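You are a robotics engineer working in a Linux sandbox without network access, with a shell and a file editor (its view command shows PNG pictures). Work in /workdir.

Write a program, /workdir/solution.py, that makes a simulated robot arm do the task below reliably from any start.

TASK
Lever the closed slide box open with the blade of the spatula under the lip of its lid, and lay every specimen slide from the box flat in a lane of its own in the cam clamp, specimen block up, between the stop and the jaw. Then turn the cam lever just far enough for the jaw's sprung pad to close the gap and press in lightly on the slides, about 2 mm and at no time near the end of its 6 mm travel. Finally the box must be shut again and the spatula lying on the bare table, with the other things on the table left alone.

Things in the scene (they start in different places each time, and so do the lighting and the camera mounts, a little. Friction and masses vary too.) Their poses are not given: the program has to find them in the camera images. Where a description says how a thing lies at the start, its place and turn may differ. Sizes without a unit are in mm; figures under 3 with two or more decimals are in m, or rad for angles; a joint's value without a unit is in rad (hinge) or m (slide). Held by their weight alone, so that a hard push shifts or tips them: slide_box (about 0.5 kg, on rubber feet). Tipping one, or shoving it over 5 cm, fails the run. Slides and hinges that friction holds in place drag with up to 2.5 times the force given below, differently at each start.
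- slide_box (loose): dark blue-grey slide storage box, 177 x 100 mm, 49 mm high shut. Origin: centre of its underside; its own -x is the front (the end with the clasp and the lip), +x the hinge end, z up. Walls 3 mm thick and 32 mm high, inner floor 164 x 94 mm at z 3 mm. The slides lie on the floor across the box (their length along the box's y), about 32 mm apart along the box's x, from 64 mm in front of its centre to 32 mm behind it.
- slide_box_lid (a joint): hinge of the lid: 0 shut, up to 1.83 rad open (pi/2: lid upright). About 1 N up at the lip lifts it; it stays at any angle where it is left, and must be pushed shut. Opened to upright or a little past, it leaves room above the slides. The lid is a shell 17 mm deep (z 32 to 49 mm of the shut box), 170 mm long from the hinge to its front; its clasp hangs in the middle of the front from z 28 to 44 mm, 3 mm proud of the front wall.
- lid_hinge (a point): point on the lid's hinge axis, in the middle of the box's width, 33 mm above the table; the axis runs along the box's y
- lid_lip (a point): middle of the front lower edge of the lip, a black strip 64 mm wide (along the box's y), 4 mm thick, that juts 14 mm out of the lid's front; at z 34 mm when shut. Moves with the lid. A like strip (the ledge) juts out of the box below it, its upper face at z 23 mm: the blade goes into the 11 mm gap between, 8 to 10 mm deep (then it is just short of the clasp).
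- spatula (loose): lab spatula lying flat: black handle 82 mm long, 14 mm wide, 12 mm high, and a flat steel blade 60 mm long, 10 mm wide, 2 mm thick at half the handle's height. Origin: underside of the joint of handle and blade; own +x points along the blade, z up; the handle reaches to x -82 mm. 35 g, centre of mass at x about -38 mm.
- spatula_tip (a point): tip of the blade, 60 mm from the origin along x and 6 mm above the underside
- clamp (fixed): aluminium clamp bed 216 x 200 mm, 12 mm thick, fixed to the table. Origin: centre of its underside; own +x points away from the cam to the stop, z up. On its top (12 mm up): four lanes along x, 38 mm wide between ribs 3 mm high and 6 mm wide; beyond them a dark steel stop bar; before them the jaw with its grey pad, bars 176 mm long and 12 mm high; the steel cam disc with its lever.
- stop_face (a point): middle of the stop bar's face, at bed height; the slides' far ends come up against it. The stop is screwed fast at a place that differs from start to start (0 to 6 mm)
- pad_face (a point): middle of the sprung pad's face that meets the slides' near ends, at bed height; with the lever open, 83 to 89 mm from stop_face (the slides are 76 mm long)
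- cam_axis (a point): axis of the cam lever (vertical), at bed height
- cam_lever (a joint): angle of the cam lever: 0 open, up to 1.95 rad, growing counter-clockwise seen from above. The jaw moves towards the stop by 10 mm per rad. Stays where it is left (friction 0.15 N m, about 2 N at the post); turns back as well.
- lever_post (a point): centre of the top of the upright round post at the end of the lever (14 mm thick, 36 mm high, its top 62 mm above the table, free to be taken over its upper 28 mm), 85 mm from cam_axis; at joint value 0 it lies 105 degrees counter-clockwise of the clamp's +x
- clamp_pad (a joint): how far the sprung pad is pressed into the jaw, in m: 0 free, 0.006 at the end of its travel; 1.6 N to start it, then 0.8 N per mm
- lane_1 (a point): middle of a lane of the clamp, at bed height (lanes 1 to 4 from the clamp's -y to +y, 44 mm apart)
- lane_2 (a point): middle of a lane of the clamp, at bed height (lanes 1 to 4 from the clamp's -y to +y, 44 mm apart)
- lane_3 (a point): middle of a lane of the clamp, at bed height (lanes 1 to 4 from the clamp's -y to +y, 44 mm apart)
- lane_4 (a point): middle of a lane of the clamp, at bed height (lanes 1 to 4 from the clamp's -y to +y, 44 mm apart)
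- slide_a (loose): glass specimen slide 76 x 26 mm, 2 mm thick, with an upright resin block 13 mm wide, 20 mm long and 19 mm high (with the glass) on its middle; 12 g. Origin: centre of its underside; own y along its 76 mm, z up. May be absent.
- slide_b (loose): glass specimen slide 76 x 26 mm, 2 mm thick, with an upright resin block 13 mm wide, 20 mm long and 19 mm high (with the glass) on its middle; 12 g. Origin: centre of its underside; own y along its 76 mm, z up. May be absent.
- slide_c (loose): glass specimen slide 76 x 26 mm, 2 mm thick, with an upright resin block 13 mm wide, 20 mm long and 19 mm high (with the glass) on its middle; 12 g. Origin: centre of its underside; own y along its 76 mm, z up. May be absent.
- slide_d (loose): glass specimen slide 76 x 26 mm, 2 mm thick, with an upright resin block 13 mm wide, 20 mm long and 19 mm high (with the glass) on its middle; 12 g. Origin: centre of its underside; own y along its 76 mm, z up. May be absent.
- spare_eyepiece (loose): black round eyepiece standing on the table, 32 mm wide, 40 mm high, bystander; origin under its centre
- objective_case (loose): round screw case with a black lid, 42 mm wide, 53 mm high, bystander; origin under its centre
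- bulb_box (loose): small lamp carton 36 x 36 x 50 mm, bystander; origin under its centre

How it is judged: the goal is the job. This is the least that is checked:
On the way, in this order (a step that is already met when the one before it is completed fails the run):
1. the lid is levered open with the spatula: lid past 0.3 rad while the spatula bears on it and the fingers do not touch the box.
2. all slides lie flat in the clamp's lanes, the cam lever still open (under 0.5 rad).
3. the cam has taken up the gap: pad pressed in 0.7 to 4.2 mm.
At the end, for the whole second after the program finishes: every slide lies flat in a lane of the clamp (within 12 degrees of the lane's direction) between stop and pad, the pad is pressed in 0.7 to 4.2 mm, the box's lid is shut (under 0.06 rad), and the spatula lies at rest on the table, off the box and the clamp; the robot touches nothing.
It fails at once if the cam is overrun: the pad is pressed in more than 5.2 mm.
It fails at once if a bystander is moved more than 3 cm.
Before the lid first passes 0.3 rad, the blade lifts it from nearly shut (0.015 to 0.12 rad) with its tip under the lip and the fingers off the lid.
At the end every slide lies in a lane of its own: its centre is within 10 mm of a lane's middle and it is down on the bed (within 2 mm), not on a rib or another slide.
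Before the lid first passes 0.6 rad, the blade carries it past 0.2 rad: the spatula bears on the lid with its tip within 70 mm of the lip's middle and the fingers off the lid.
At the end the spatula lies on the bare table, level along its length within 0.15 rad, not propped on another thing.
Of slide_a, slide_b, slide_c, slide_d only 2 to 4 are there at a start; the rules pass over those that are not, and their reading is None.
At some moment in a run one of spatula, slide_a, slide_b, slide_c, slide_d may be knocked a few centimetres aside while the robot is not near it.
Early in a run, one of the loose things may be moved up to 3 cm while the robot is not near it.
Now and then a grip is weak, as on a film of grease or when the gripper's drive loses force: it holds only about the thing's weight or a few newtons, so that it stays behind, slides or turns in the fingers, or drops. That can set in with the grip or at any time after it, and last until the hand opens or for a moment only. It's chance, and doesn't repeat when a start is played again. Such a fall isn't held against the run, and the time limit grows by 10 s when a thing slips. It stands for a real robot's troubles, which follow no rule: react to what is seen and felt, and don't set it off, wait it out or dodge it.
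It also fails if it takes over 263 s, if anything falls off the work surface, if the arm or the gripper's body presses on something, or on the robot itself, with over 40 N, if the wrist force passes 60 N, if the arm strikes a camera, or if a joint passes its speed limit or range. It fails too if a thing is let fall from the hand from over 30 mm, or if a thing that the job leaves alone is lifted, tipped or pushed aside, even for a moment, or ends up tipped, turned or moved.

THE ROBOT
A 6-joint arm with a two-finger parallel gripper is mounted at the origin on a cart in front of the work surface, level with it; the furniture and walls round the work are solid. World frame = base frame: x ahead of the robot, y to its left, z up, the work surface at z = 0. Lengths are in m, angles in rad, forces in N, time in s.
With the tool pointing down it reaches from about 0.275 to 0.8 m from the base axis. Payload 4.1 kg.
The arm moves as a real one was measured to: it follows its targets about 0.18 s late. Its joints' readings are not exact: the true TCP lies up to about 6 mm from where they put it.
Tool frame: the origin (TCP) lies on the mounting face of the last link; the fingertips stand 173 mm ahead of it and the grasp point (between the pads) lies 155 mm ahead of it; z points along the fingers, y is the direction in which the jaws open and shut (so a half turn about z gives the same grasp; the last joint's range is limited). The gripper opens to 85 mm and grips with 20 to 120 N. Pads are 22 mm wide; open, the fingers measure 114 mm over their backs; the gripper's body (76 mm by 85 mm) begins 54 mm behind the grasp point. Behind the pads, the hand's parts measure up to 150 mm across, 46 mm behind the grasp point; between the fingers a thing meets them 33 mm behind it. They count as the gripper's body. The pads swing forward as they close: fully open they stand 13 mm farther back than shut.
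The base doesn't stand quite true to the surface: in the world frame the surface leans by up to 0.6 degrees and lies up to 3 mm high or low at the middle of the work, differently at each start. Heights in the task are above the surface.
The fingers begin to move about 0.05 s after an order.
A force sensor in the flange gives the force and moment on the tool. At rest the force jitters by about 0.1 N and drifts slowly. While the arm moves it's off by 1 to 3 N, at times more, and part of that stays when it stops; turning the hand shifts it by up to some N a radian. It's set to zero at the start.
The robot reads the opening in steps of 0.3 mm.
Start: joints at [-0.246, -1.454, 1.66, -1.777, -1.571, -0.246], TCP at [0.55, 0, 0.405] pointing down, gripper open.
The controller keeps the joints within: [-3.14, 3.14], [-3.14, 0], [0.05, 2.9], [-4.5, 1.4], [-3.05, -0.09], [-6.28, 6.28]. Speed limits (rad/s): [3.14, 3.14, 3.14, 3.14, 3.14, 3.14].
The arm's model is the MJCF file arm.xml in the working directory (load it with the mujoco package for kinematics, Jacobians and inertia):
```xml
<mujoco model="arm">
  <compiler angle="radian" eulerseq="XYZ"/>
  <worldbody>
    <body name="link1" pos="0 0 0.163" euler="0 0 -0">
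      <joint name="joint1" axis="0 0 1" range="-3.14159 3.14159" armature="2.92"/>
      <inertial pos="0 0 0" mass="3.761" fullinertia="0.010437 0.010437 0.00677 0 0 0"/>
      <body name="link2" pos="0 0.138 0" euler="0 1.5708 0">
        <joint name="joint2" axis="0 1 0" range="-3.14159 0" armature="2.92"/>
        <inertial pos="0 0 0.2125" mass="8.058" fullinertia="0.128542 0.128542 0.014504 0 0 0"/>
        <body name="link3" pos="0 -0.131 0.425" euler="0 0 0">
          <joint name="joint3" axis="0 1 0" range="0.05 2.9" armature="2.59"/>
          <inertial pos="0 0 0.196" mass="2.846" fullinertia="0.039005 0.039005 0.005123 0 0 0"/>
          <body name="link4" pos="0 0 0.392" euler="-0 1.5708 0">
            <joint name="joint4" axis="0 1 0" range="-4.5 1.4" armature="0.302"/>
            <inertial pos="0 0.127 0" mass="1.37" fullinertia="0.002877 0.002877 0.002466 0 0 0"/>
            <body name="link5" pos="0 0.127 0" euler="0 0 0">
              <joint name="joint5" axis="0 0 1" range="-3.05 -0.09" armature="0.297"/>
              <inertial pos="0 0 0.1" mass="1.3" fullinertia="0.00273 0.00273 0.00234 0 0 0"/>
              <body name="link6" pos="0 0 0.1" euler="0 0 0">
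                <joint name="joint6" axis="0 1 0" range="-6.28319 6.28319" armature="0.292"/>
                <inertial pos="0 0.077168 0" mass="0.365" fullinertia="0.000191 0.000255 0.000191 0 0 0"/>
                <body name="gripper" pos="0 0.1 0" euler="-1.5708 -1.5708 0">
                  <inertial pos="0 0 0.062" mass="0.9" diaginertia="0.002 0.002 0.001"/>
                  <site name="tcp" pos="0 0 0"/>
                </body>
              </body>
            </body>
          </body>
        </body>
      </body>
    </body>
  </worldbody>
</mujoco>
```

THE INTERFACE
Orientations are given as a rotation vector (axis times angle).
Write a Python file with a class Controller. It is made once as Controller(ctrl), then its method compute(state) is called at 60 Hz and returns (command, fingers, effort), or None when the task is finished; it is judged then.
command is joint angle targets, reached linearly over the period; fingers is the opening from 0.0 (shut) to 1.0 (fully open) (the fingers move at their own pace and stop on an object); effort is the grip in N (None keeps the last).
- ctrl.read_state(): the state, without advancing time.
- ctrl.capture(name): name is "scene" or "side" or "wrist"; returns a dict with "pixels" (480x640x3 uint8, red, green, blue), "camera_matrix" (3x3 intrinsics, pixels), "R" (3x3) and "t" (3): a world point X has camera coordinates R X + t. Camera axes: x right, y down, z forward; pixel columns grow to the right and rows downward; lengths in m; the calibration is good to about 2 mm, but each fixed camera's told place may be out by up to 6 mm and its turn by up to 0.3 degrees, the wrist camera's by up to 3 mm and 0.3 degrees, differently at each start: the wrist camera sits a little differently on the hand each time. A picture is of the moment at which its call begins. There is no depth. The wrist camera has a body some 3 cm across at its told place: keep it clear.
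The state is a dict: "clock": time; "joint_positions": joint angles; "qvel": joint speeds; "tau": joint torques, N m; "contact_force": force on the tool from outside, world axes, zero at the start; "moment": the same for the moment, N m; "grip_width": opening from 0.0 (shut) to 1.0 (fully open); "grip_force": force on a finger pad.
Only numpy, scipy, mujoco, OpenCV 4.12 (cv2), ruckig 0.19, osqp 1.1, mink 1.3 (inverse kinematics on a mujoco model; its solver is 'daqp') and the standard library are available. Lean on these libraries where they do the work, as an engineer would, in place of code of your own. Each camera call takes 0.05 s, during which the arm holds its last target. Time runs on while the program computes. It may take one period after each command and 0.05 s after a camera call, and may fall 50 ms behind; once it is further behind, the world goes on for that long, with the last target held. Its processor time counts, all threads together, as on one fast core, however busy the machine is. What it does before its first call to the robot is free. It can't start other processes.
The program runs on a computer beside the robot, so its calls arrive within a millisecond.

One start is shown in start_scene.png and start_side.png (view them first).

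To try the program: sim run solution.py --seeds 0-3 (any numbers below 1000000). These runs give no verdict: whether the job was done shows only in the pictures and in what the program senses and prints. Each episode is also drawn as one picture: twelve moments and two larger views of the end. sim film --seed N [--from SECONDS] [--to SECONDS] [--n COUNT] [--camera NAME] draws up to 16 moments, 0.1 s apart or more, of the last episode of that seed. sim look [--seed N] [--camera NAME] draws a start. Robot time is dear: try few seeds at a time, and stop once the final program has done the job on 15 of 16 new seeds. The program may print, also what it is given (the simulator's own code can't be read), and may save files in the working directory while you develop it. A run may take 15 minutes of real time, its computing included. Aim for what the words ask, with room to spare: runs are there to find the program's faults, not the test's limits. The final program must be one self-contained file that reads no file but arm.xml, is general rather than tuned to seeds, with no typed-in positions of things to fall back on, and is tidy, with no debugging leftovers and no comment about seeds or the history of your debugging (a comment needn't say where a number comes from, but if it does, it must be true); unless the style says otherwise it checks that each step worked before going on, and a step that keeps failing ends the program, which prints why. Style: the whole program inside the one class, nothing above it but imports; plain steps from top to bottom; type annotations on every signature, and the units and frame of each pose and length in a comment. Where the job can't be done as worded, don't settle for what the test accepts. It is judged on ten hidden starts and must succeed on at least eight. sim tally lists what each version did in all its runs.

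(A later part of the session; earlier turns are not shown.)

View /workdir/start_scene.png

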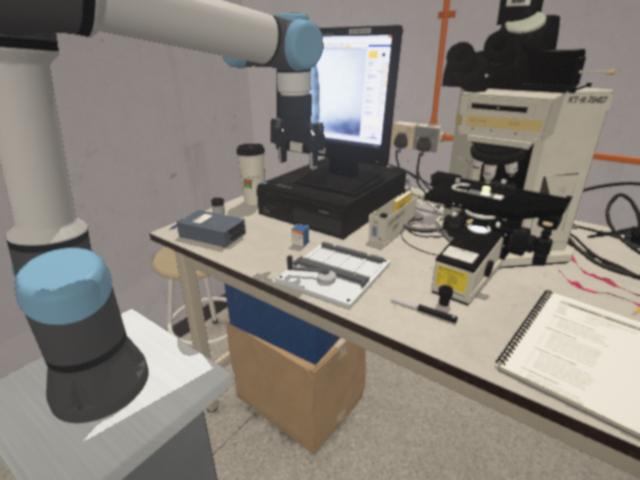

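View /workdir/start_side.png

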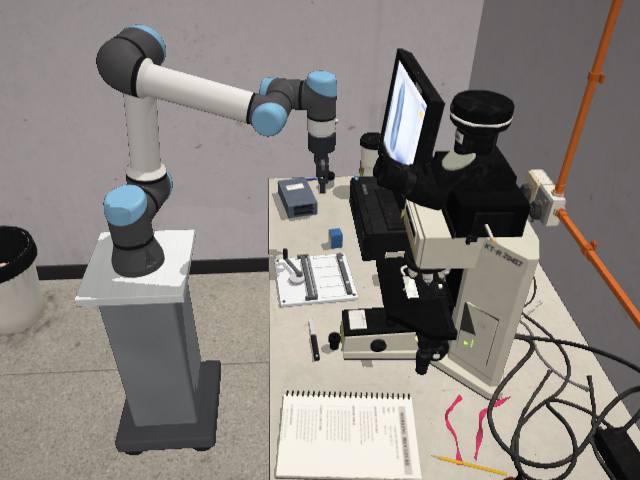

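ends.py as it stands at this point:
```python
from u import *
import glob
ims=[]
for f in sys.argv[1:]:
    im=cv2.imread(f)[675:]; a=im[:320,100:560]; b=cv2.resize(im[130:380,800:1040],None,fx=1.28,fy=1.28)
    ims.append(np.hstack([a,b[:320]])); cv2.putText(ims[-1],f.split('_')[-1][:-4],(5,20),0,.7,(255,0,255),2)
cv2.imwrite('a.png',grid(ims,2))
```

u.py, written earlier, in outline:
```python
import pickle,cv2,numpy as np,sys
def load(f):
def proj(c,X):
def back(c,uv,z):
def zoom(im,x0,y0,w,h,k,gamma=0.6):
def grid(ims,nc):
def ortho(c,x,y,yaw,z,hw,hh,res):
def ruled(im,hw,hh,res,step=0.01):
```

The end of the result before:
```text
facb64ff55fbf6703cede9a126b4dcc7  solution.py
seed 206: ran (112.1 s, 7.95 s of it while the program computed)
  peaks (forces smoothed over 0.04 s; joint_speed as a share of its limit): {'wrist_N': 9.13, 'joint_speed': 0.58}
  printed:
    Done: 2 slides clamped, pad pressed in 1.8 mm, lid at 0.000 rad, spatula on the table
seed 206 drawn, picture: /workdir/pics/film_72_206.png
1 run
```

```bash
cd /workdir && sim run solution.py --seeds 300-307 2>&1 | cut -c1-170
```

```text
seed 300: ran (107.9 s, 6.15 s of it while the program computed)
  peaks (forces smoothed over 0.04 s; joint_speed as a share of its limit): {'wrist_N': 9.63, 'joint_speed': 0.6}
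  printed:
    Done: 2 slides clamped, pad pressed in 1.8 mm, lid at 0.000 rad, spatula on the table
seed 301: ran (180.59 s, 9.03 s of it while the program computed)
  peaks (forces smoothed over 0.04 s; joint_speed as a share of its limit): {'wrist_N': 8.68, 'joint_speed': 0.6}
  printed:
    Done: 4 slides clamped, pad pressed in 1.9 mm, lid at 0.000 rad, spatula on the table
seed 302: ran (113.87 s, 7.61 s of it while the program computed)
  peaks (forces smoothed over 0.04 s; joint_speed as a share of its limit): {'wrist_N': 9.49, 'joint_speed': 0.59}
  printed:
    Done: 2 slides clamped, pad pressed in 1.7 mm, lid at 0.000 rad, spatula on the table
seed 303: ran (147.23 s, 9.1 s of it while the program computed)
  peaks (forces smoothed over 0.04 s; joint_speed as a share of its limit): {'wrist_N': 9.01, 'joint_speed': 0.59}
  printed:
    Done: 4 slides clamped, pad pressed in 1.8 mm, lid at 0.000 rad, spatula on the table
seed 304: ran (140.44 s, 6.83 s of it while the program computed)
  peaks (forces smoothed over 0.04 s; joint_speed as a share of its limit): {'wrist_N': 10.19, 'joint_speed': 0.6}
  printed:
    Done: 4 slides clamped, pad pressed in 1.9 mm, lid at 0.000 rad, spatula on the table
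seed 305: ran (142.67 s, 7.78 s of it while the program computed)
  peaks (forces smoothed over 0.04 s; joint_speed as a share of its limit): {'wrist_N': 10.23, 'joint_speed': 0.6}
  printed:
    Done: 4 slides clamped, pad pressed in 1.8 mm, lid at 0.000 rad, spatula on the table
seed 306: ran (140.59 s, 8.09 s of it while the program computed)
  peaks (forces smoothed over 0.04 s; joint_speed as a share of its limit): {'wrist_N': 12.63, 'joint_speed': 0.61}
  printed:
    Done: 4 slides clamped, pad pressed in 1.9 mm, lid at 0.000 rad, spatula on the table
seed 307: ran (158.51 s, 9.59 s of it while the program computed)
  peaks (forces smoothed over 0.04 s; joint_speed as a share of its limit): {'wrist_N': 10.44, 'joint_speed': 0.61}
  printed:
    6 s, survey: the spatula is not in sight
    28 s, open_box: the spatula sits badly in the fingers
    89 s, load_slides: it slipped out of the fingers
    Done: 3 slides clamped, pad pressed in 2.1 mm, lid at 0.000 rad, spatula on the table
seed 300 drawn, picture: /workdir/pics/film_80_300.png
seed 301 drawn, picture: /workdir/pics/film_80_301.png
seed 302 drawn, picture: /workdir/pics/film_80_302.png
seed 303 drawn, picture: /workdir/pics/film_80_303.png
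seed 304 drawn, picture: /workdir/pics/film_80_304.png
seed 305 drawn, picture: /workdir/pics/film_80_305.png
seed 306 drawn, picture: /workdir/pics/film_80_306.png
seed 307 drawn, picture: /workdir/pics/film_80_307.png
8 run
```

```bash
cd /workdir && sim run solution.py --seeds 308-315 2>&1 | cut -c1-170; sim film --seed 301 --from 105 --to 165 --n 16 --camera wrist; sim film --seed 307 --from 1.5 --to 15 --n 12 --camera wrist
```

```text
seed 308: ran (142.18 s, 7.15 s of it while the program computed)
  peaks (forces smoothed over 0.04 s; joint_speed as a share of its limit): {'wrist_N': 10.25, 'joint_speed': 0.59}
  printed:
    Done: 4 slides clamped, pad pressed in 2.0 mm, lid at 0.000 rad, spatula on the table
seed 309: ran (120.13 s, 6.2 s of it while the program computed)
  peaks (forces smoothed over 0.04 s; joint_speed as a share of its limit): {'wrist_N': 9.42, 'joint_speed': 0.6}
  printed:
    53 s, load_slides: it slipped out of the fingers
    Done: 2 slides clamped, pad pressed in 1.7 mm, lid at 0.000 rad, spatula on the table
seed 310: ran (113.57 s, 6.07 s of it while the program computed)
  peaks (forces smoothed over 0.04 s; joint_speed as a share of its limit): {'wrist_N': 9.41, 'joint_speed': 0.6}
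  printed:
    Done: 2 slides clamped, pad pressed in 1.8 mm, lid at 0.000 rad, spatula on the table
seed 311: ran (111.47 s, 6.18 s of it while the program computed)
  peaks (forces smoothed over 0.04 s; joint_speed as a share of its limit): {'wrist_N': 9.46, 'joint_speed': 0.6}
  printed:
    Done: 2 slides clamped, pad pressed in 1.9 mm, lid at 0.000 rad, spatula on the table
seed 312: ran (159.33 s, 9.27 s of it while the program computed)
  peaks (forces smoothed over 0.04 s; joint_speed as a share of its limit): {'wrist_N': 13.64, 'joint_speed': 0.6}
  printed:
    20 s, open_box: the spatula sits badly in the fingers
    Done: 4 slides clamped, pad pressed in 1.9 mm, lid at 0.000 rad, spatula on the table
seed 313: ran (139.42 s, 8.57 s of it while the program computed)
  peaks (forces smoothed over 0.04 s; joint_speed as a share of its limit): {'wrist_N': 9.16, 'joint_speed': 0.58}
  printed:
    85 s, load_slides: it slipped out of the fingers
    Done: 3 slides clamped, pad pressed in 2.0 mm, lid at 0.000 rad, spatula on the table
seed 314: ran (112.28 s, 6.87 s of it while the program computed)
  peaks (forces smoothed over 0.04 s; joint_speed as a share of its limit): {'wrist_N': 8.75, 'joint_speed': 0.62}
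  printed:
    Done: 2 slides clamped, pad pressed in 1.8 mm, lid at 0.000 rad, spatula on the table
seed 315: ran (140.33 s, 8.25 s of it while the program computed)
  peaks (forces smoothed over 0.04 s; joint_speed as a share of its limit): {'wrist_N': 9.94, 'joint_speed': 0.59}
  printed:
    Done: 4 slides clamped, pad pressed in 1.8 mm, lid at 0.000 rad, spatula on the table
seed 308 drawn, picture: /workdir/pics/film_88_308.png
seed 309 drawn, picture: /workdir/pics/film_88_309.png
seed 310 drawn, picture: /workdir/pics/film_88_310.png
seed 311 drawn, picture: /workdir/pics/film_88_311.png
seed 312 drawn, picture: /workdir/pics/film_88_312.png
seed 313 drawn, picture: /workdir/pics/film_88_313.png
seed 314 drawn, picture: /workdir/pics/film_88_314.png
seed 315 drawn, picture: /workdir/pics/film_88_315.png
8 run
picture: /workdir/pics/part_4_301.png
picture: /workdir/pics/part_5_307.png
```

```bash
cd /workdir && python ends.py pics/film_80_30?.png && cp a.png b.png && python ends.py pics/film_88_3*.png; sim tally | tail -8; md5sum solution.py
```

View /workdir/b.png

View /workdir/a.png

View /workdir/pics/part_4_301.png

View /workdir/pics/part_5_307.png

```text
version 19, dev.py: 3 runs, on seeds 7-9; peak wrist force 12 N, highest fall 60 mm, largest shift of a thing to be left alone 0 mm
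version 20, dev.py: 2 runs, on seeds 3,5; peak wrist force 16 N, highest fall 60 mm, largest shift of a thing to be left alone 0 mm
version 21, dev.py: 1 runs, on seeds 10; peak wrist force 9 N, highest fall 0 mm, largest shift of a thing to be left alone 0 mm
version 22, solution.py: 8 runs, on seeds 100-107; peak wrist force 12 N, highest fall 48 mm, largest shift of a thing to be left alone 0 mm
version 23, dev.py: 2 runs, on seeds 3,18; peak wrist force 8 N, highest fall 0 mm, largest shift of a thing to be left alone 0 mm
version 24, solution.py: 8 runs, on seeds 200-207; peak wrist force 16 N, highest fall 0 mm, largest shift of a thing to be left alone 0 mm
version 25, dev.py: 1 runs, on seeds 206; peak wrist force 16 N, highest fall 0 mm, largest shift of a thing to be left alone 0 mm
version 26, solution.py as it stands: 17 runs, on seeds 206,300-315; peak wrist force 14 N, highest fall 0 mm, largest shift of a thing to be left alone 0 mm
facb64ff55fbf6703cede9a126b4dcc7  solution.py
```

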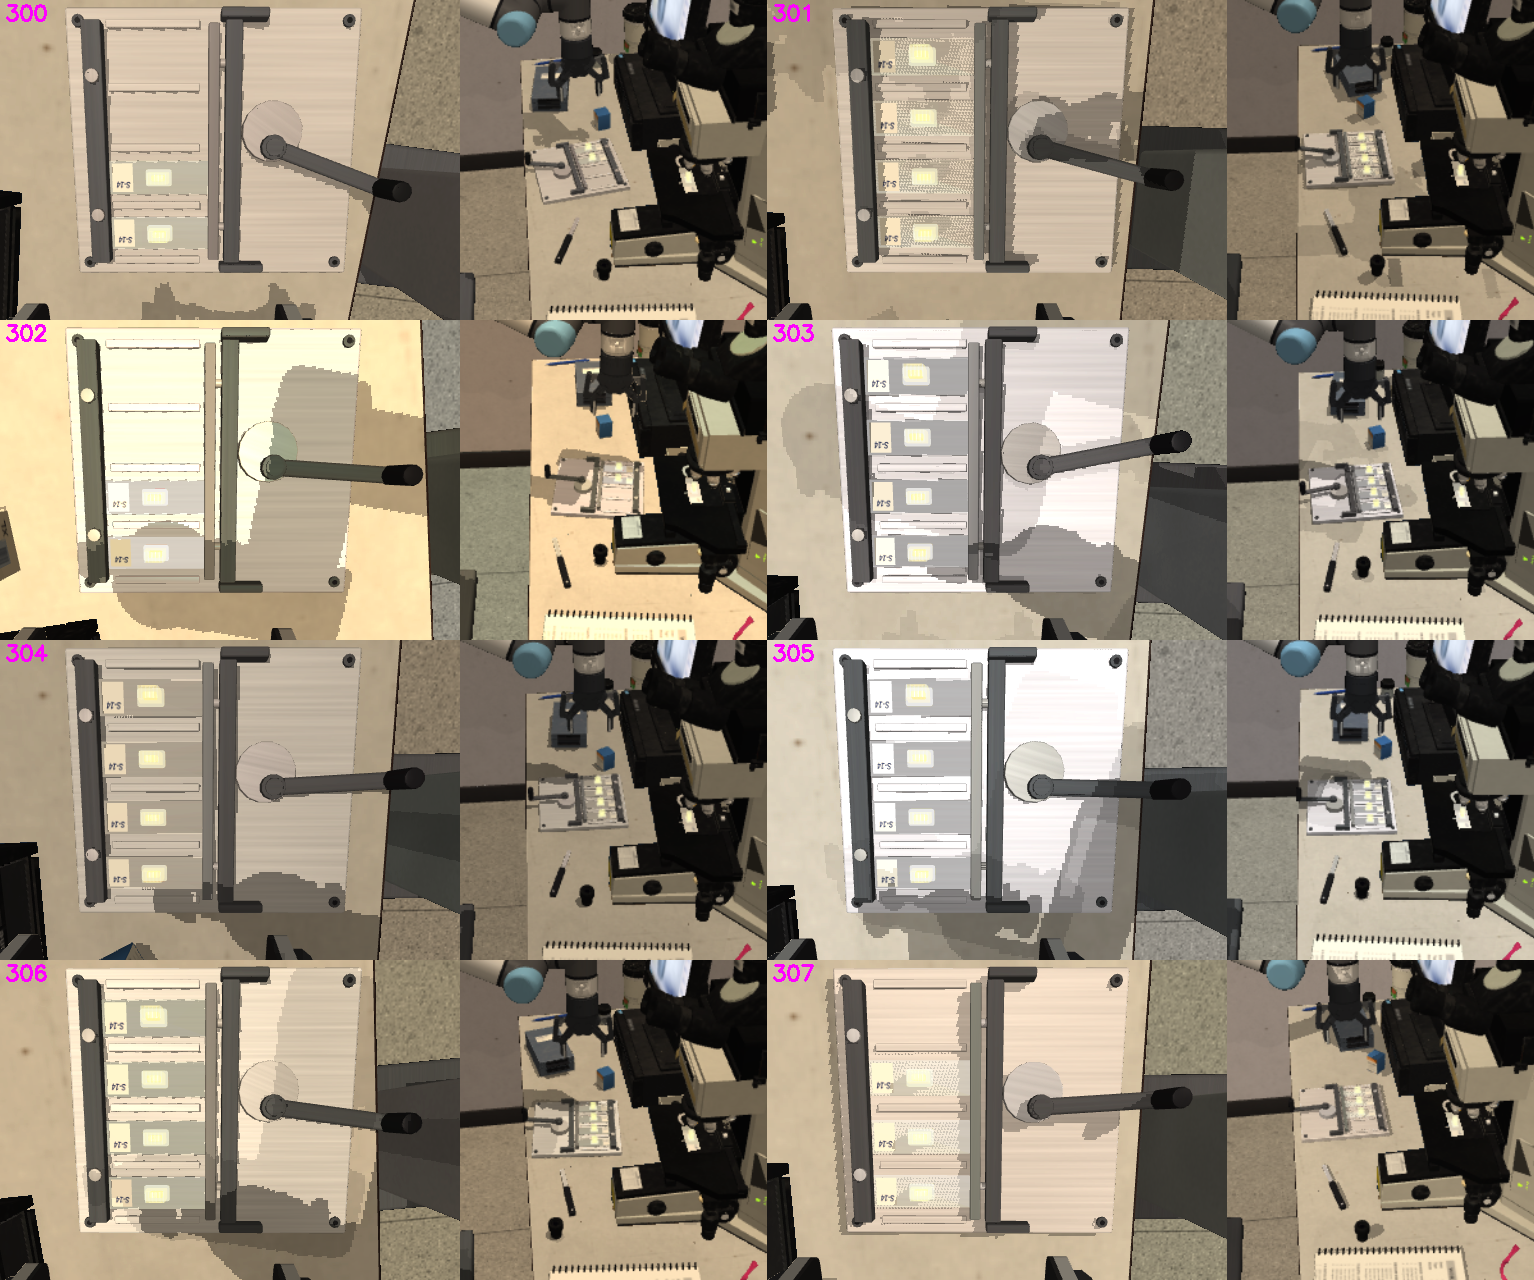

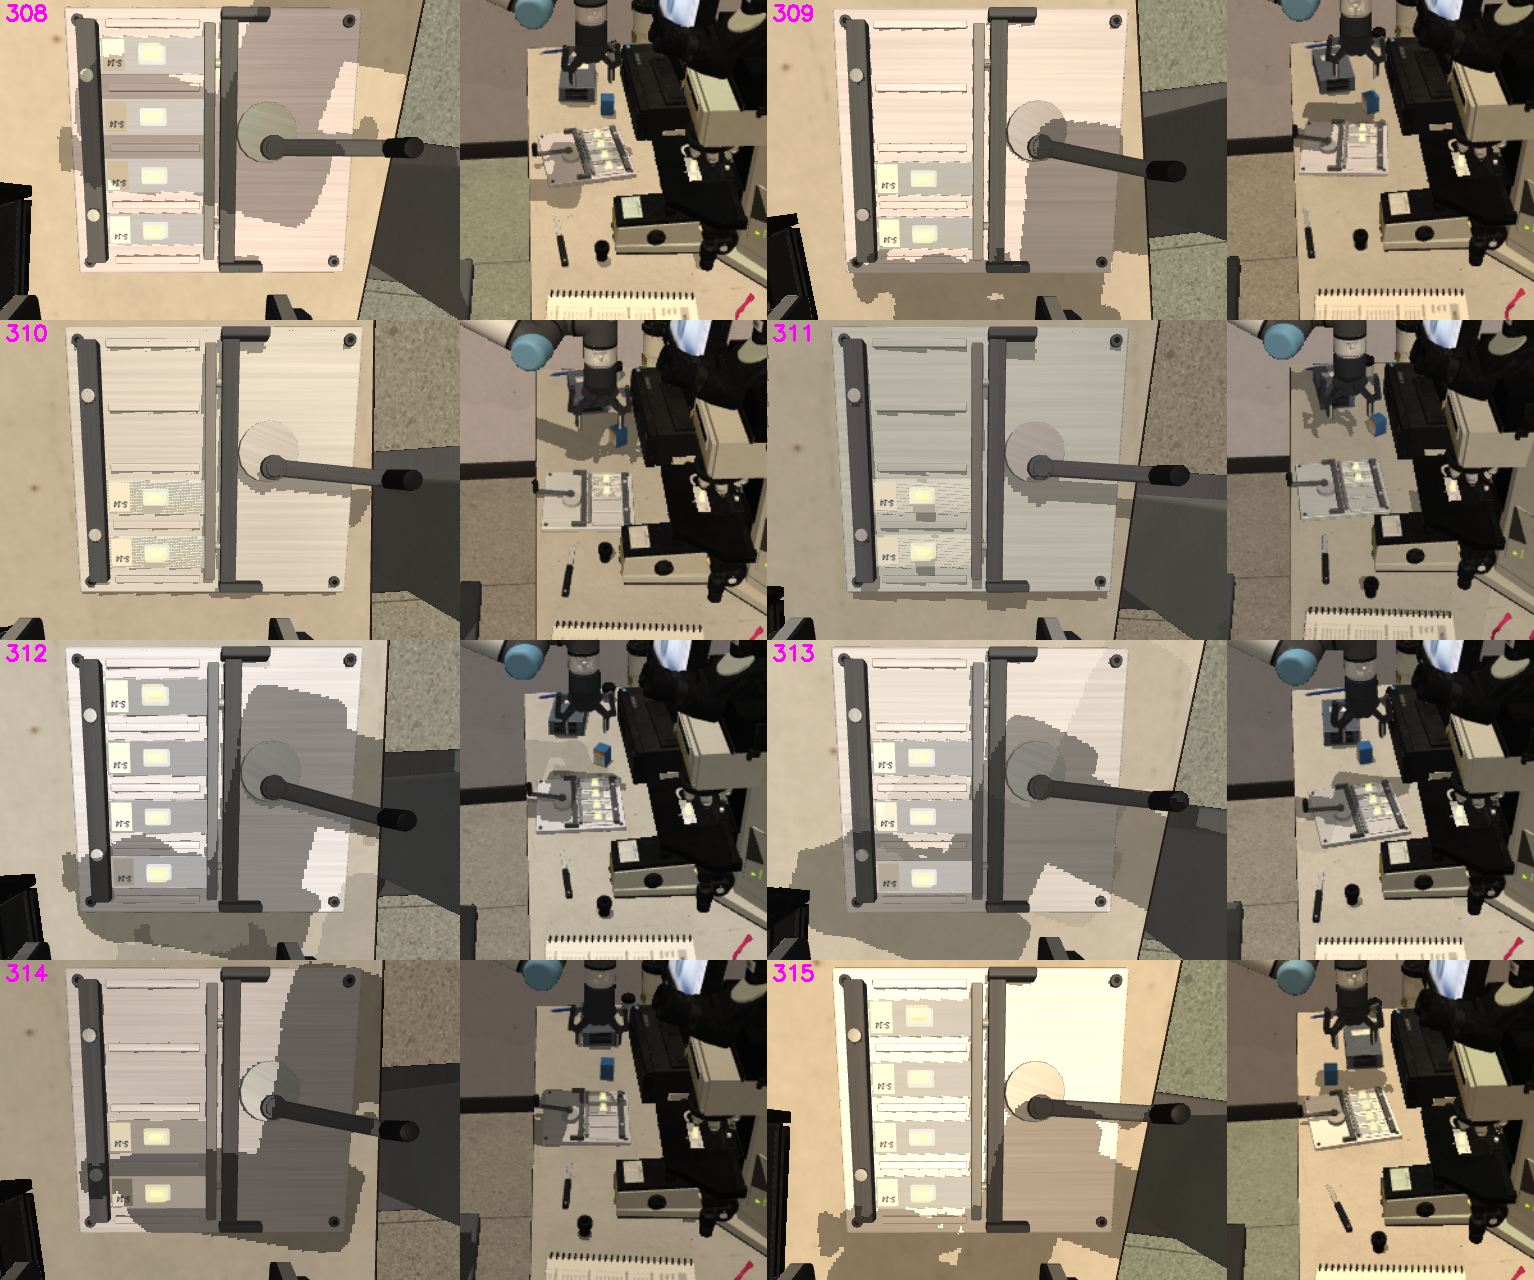

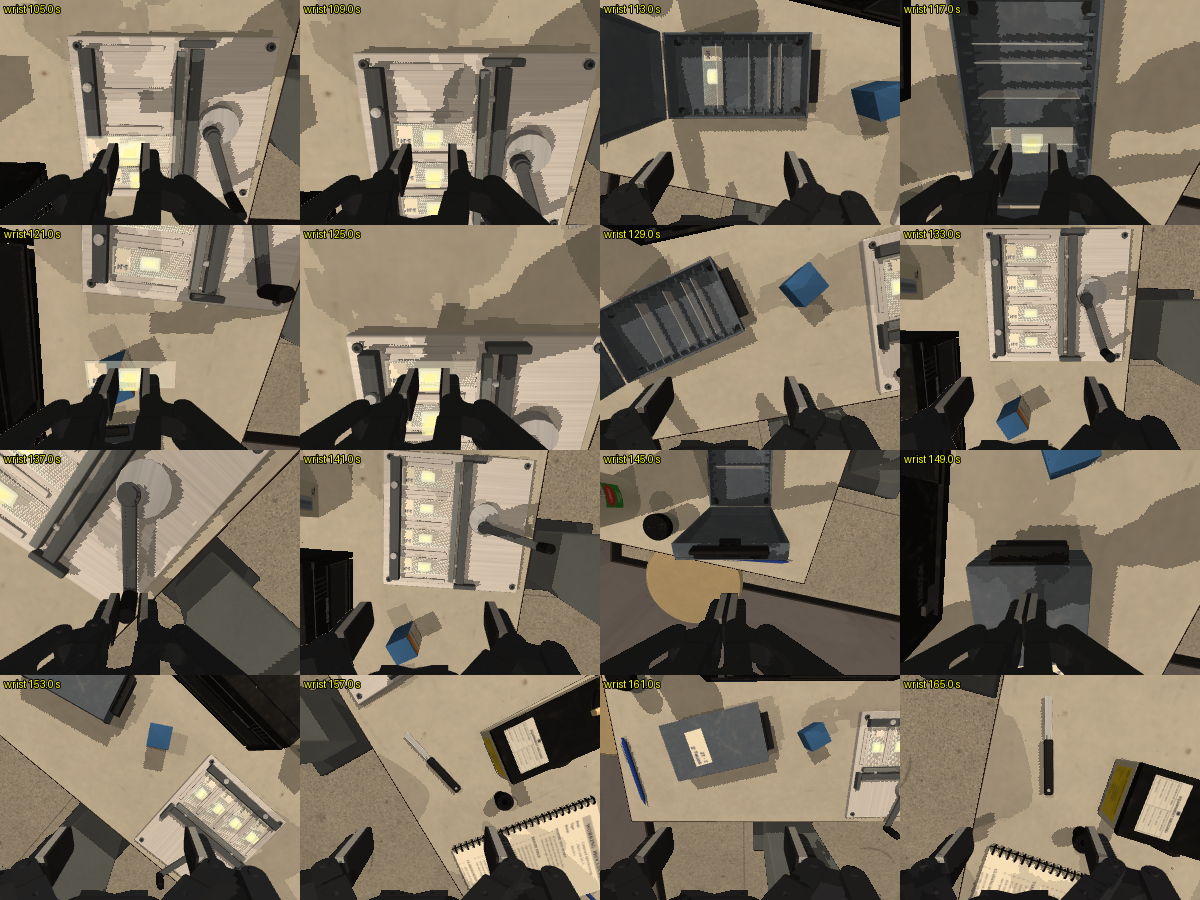

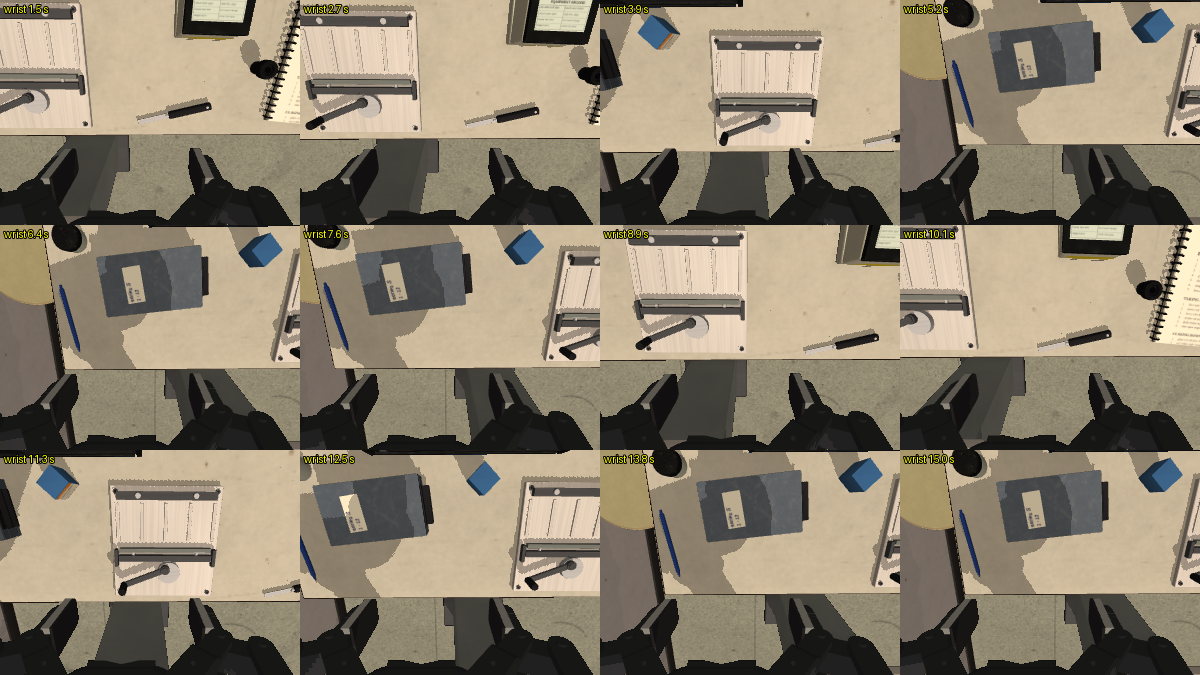

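```bash
cd /workdir && python - <<'E'
import subprocess,cv2,numpy as np
T={300:107.9,302:113.9,307:158.5,309:120.1,310:113.6,311:111.5,313:139.4,314:112.3}; rows=[]
for s,t in T.items():
    o=subprocess.run(f'sim film --seed {s} --from {t-35:.1f} --to {t-30.5:.1f} --n 4 --camera wrist',shell=True,capture_output=True,text=True).stdout
    im=cv2.imread(o.split()[-1]); im=cv2.resize(im,(960,int(im.shape[0]*960/im.shape[1])))[:190]; cv2.putText(im,str(s),(5,40),0,.7,(255,0,255),2); rows.append(im)
cv2.imwrite('a.png',np.hstack([np.vstack(rows[:4]),np.vstack(rows[4:])]))
o=subprocess.run('sim film --seed 301 --from 44 --to 104 --n 16 --camera wrist',shell=True,capture_output=True,text=True).stdout
cv2.imwrite('b.png',cv2.imread(o.split()[-1]))
E
```

View /workdir/a.png

View /workdir/b.png

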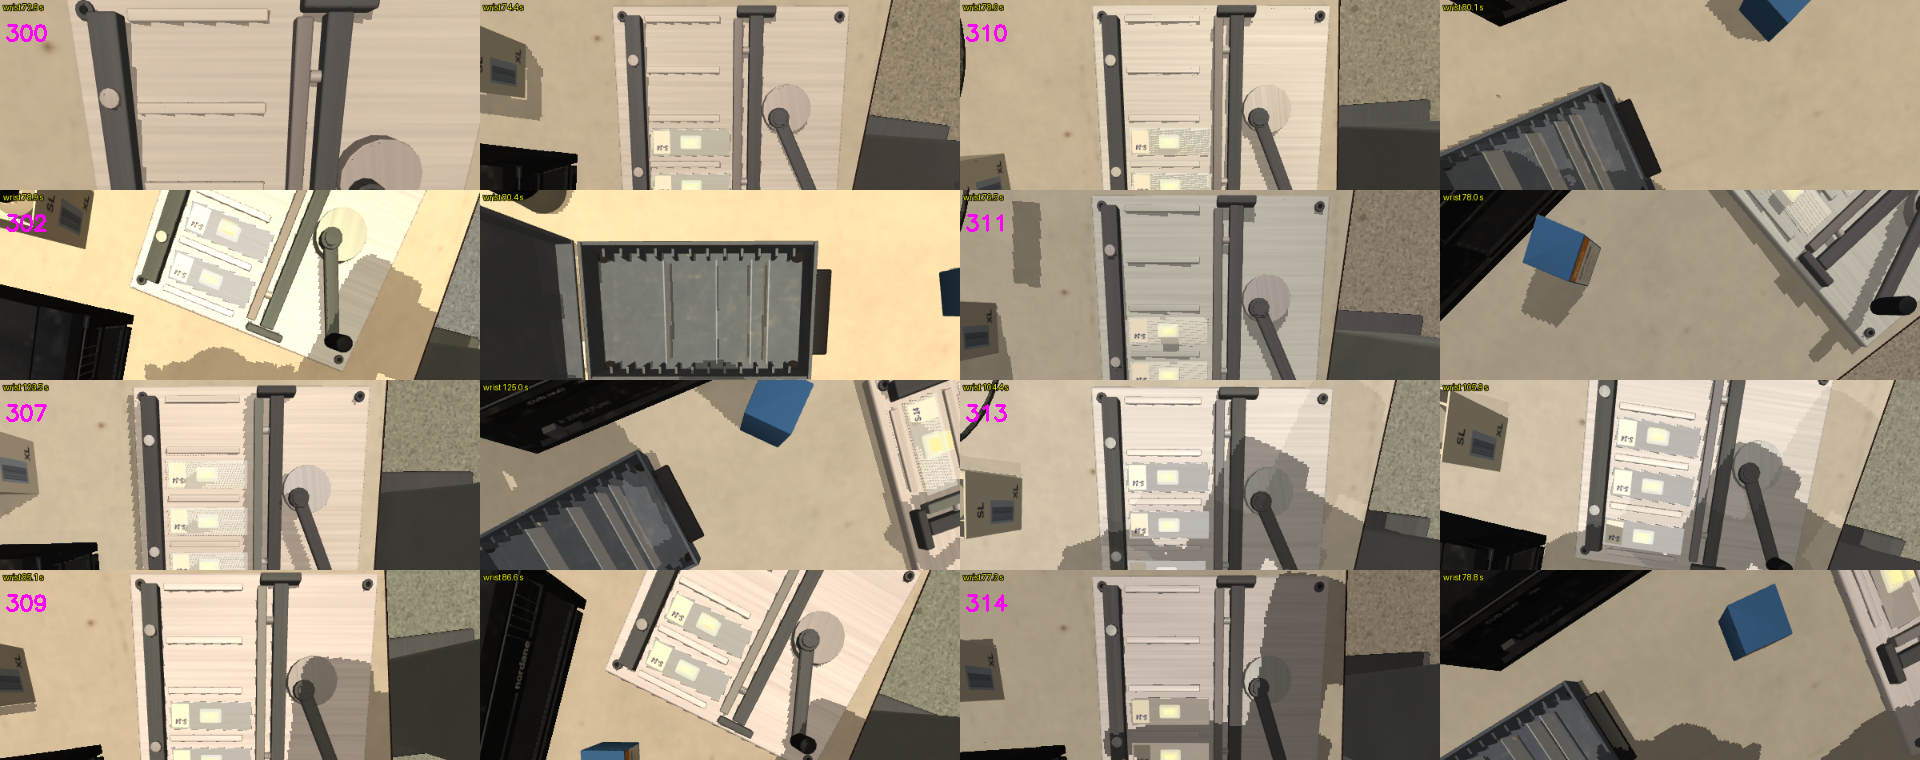

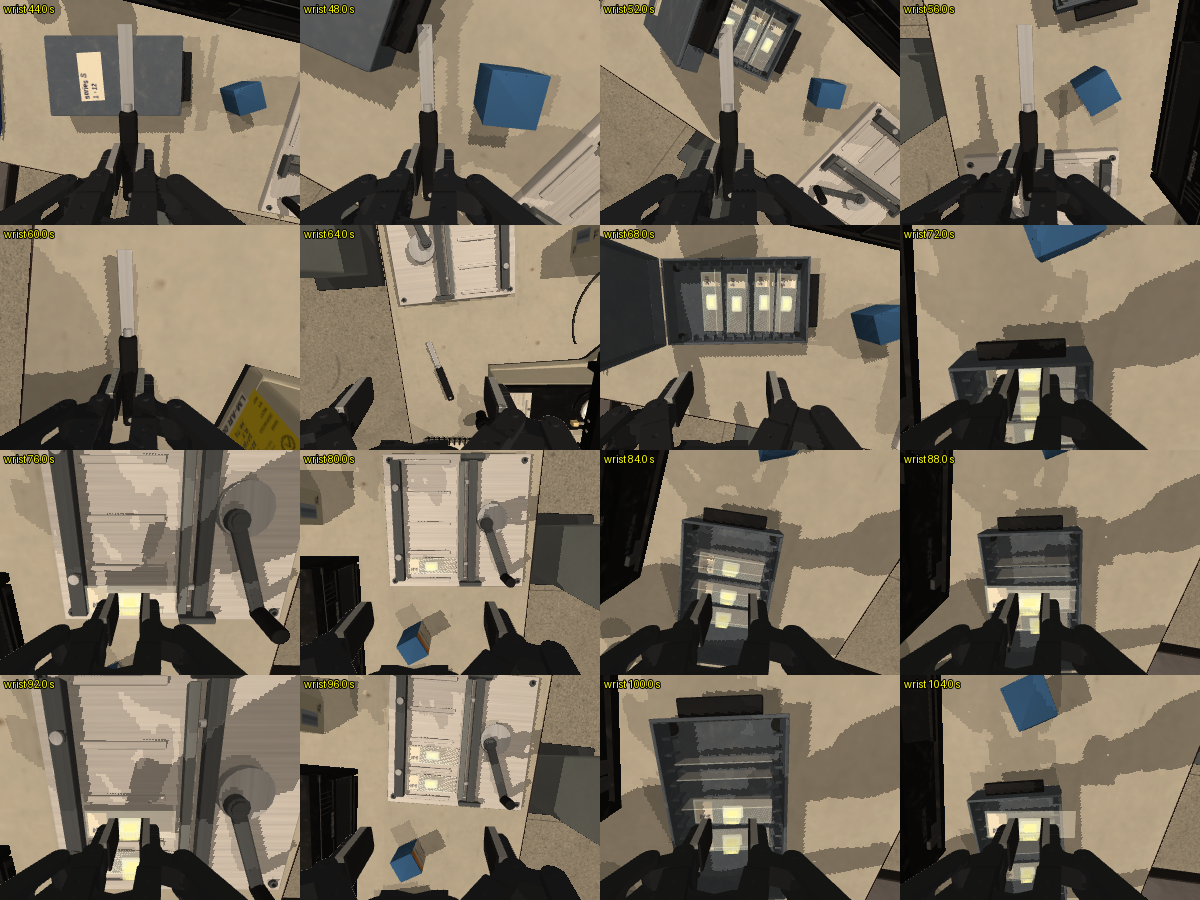

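```bash
cd /workdir && python - <<'E'
import subprocess,cv2,numpy as np
from u import grid
T={300:107.9,302:113.9,307:158.5,309:120.1,310:113.6,311:111.5,313:139.4,314:112.3}; rows=[]
for s,t in T.items():
    o=subprocess.run(f'sim film --seed {s} --from {t-32.2:.1f} --to {t-30.7:.1f} --n 4 --camera wrist',shell=True,capture_output=True,text=True).stdout
    im=cv2.resize(cv2.imread(o.split()[-1]),(480,360),interpolation=cv2.INTER_AREA); cv2.putText(im,str(s),(5,40),0,.7,(255,0,255),2); rows.append(im)
cv2.imwrite('a.png',grid(rows,4))
o=subprocess.run('sim film --seed 301 --from 10 --to 40 --n 16 --camera wrist',shell=True,capture_output=True,text=True).stdout
cv2.imwrite('b.png',cv2.imread(o.split()[-1]))
E
```

View /workdir/a.png

View /workdir/b.png

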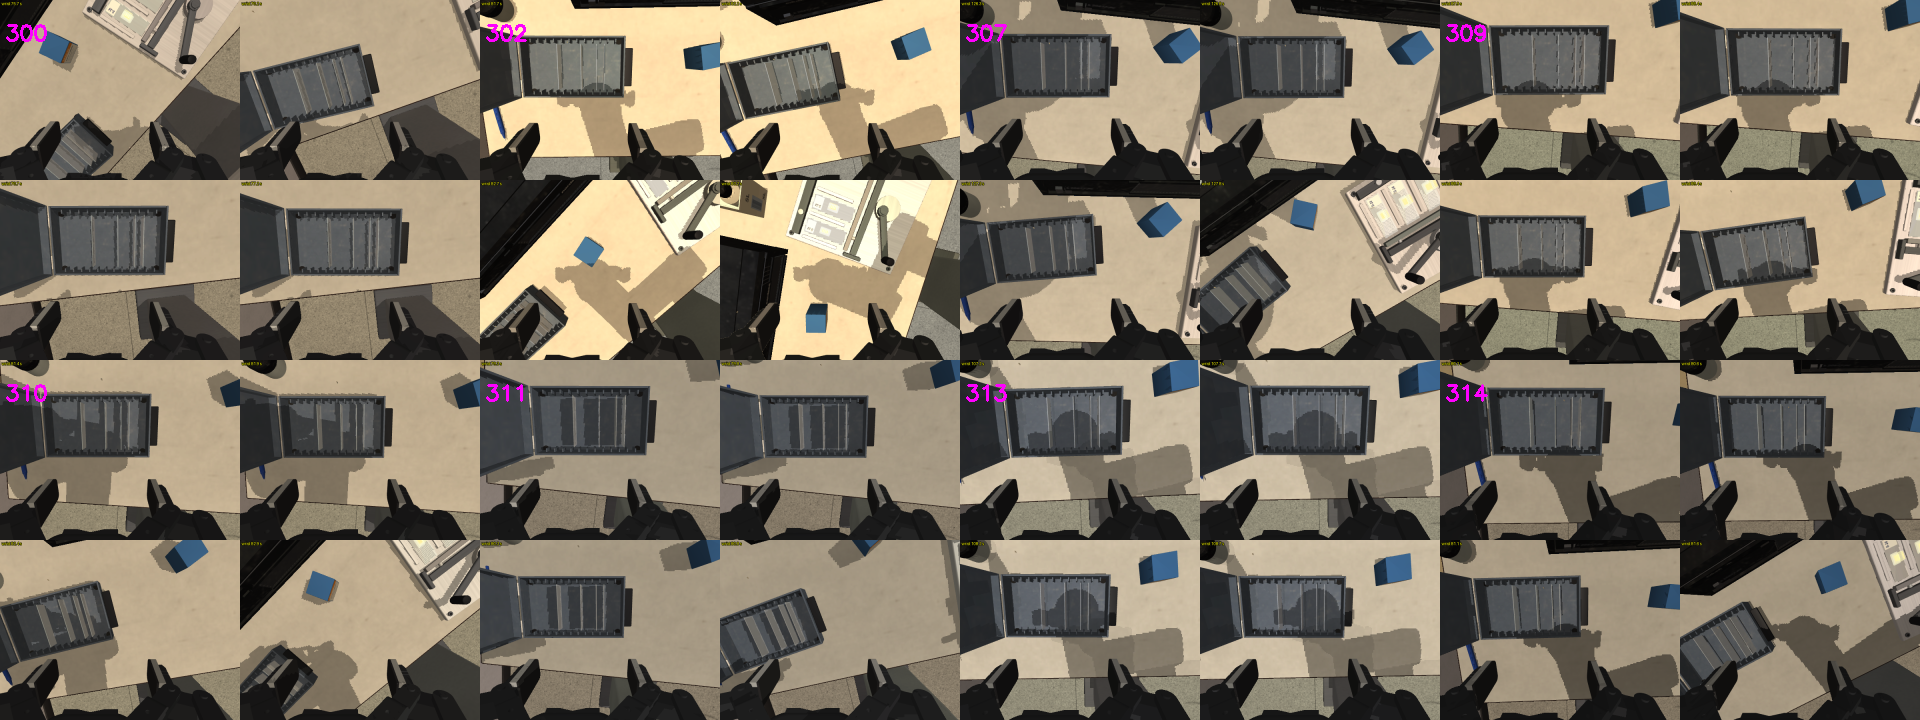

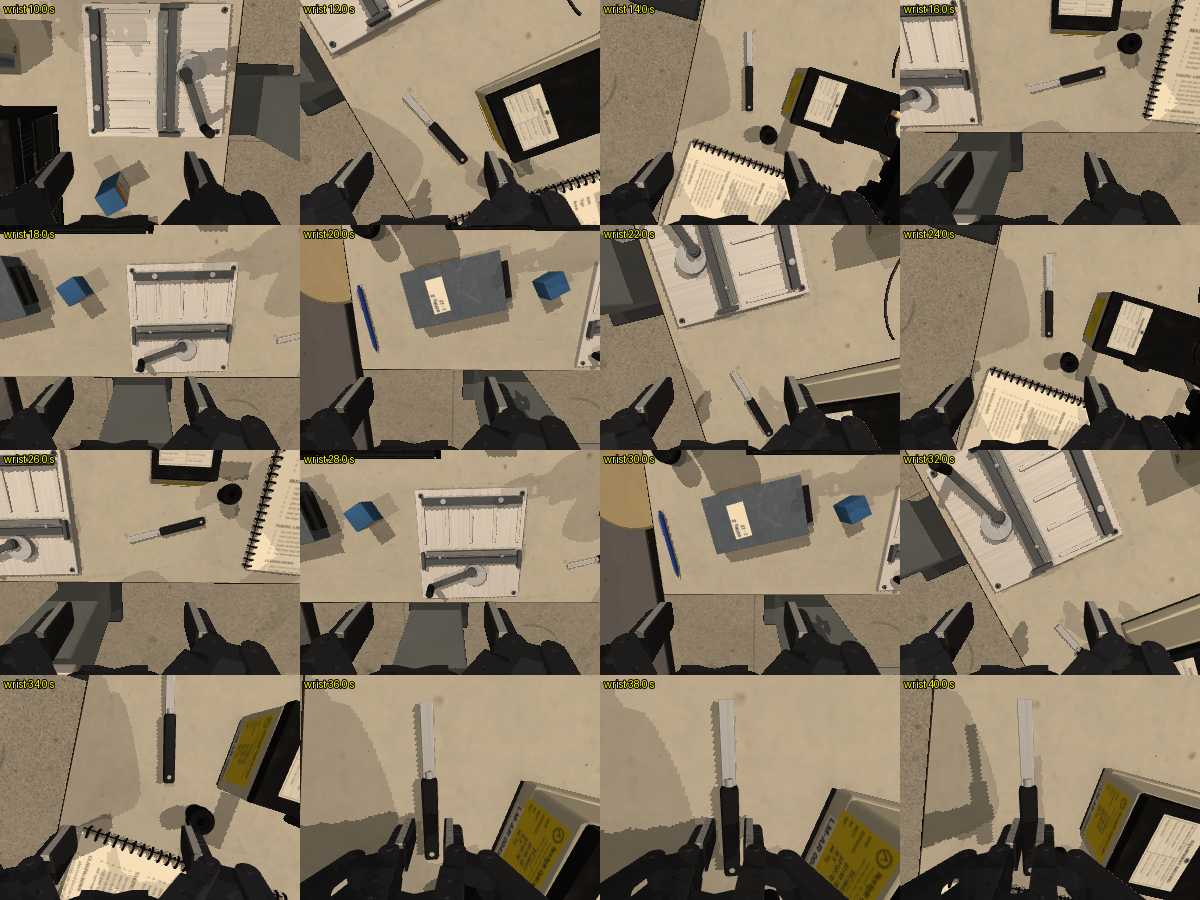

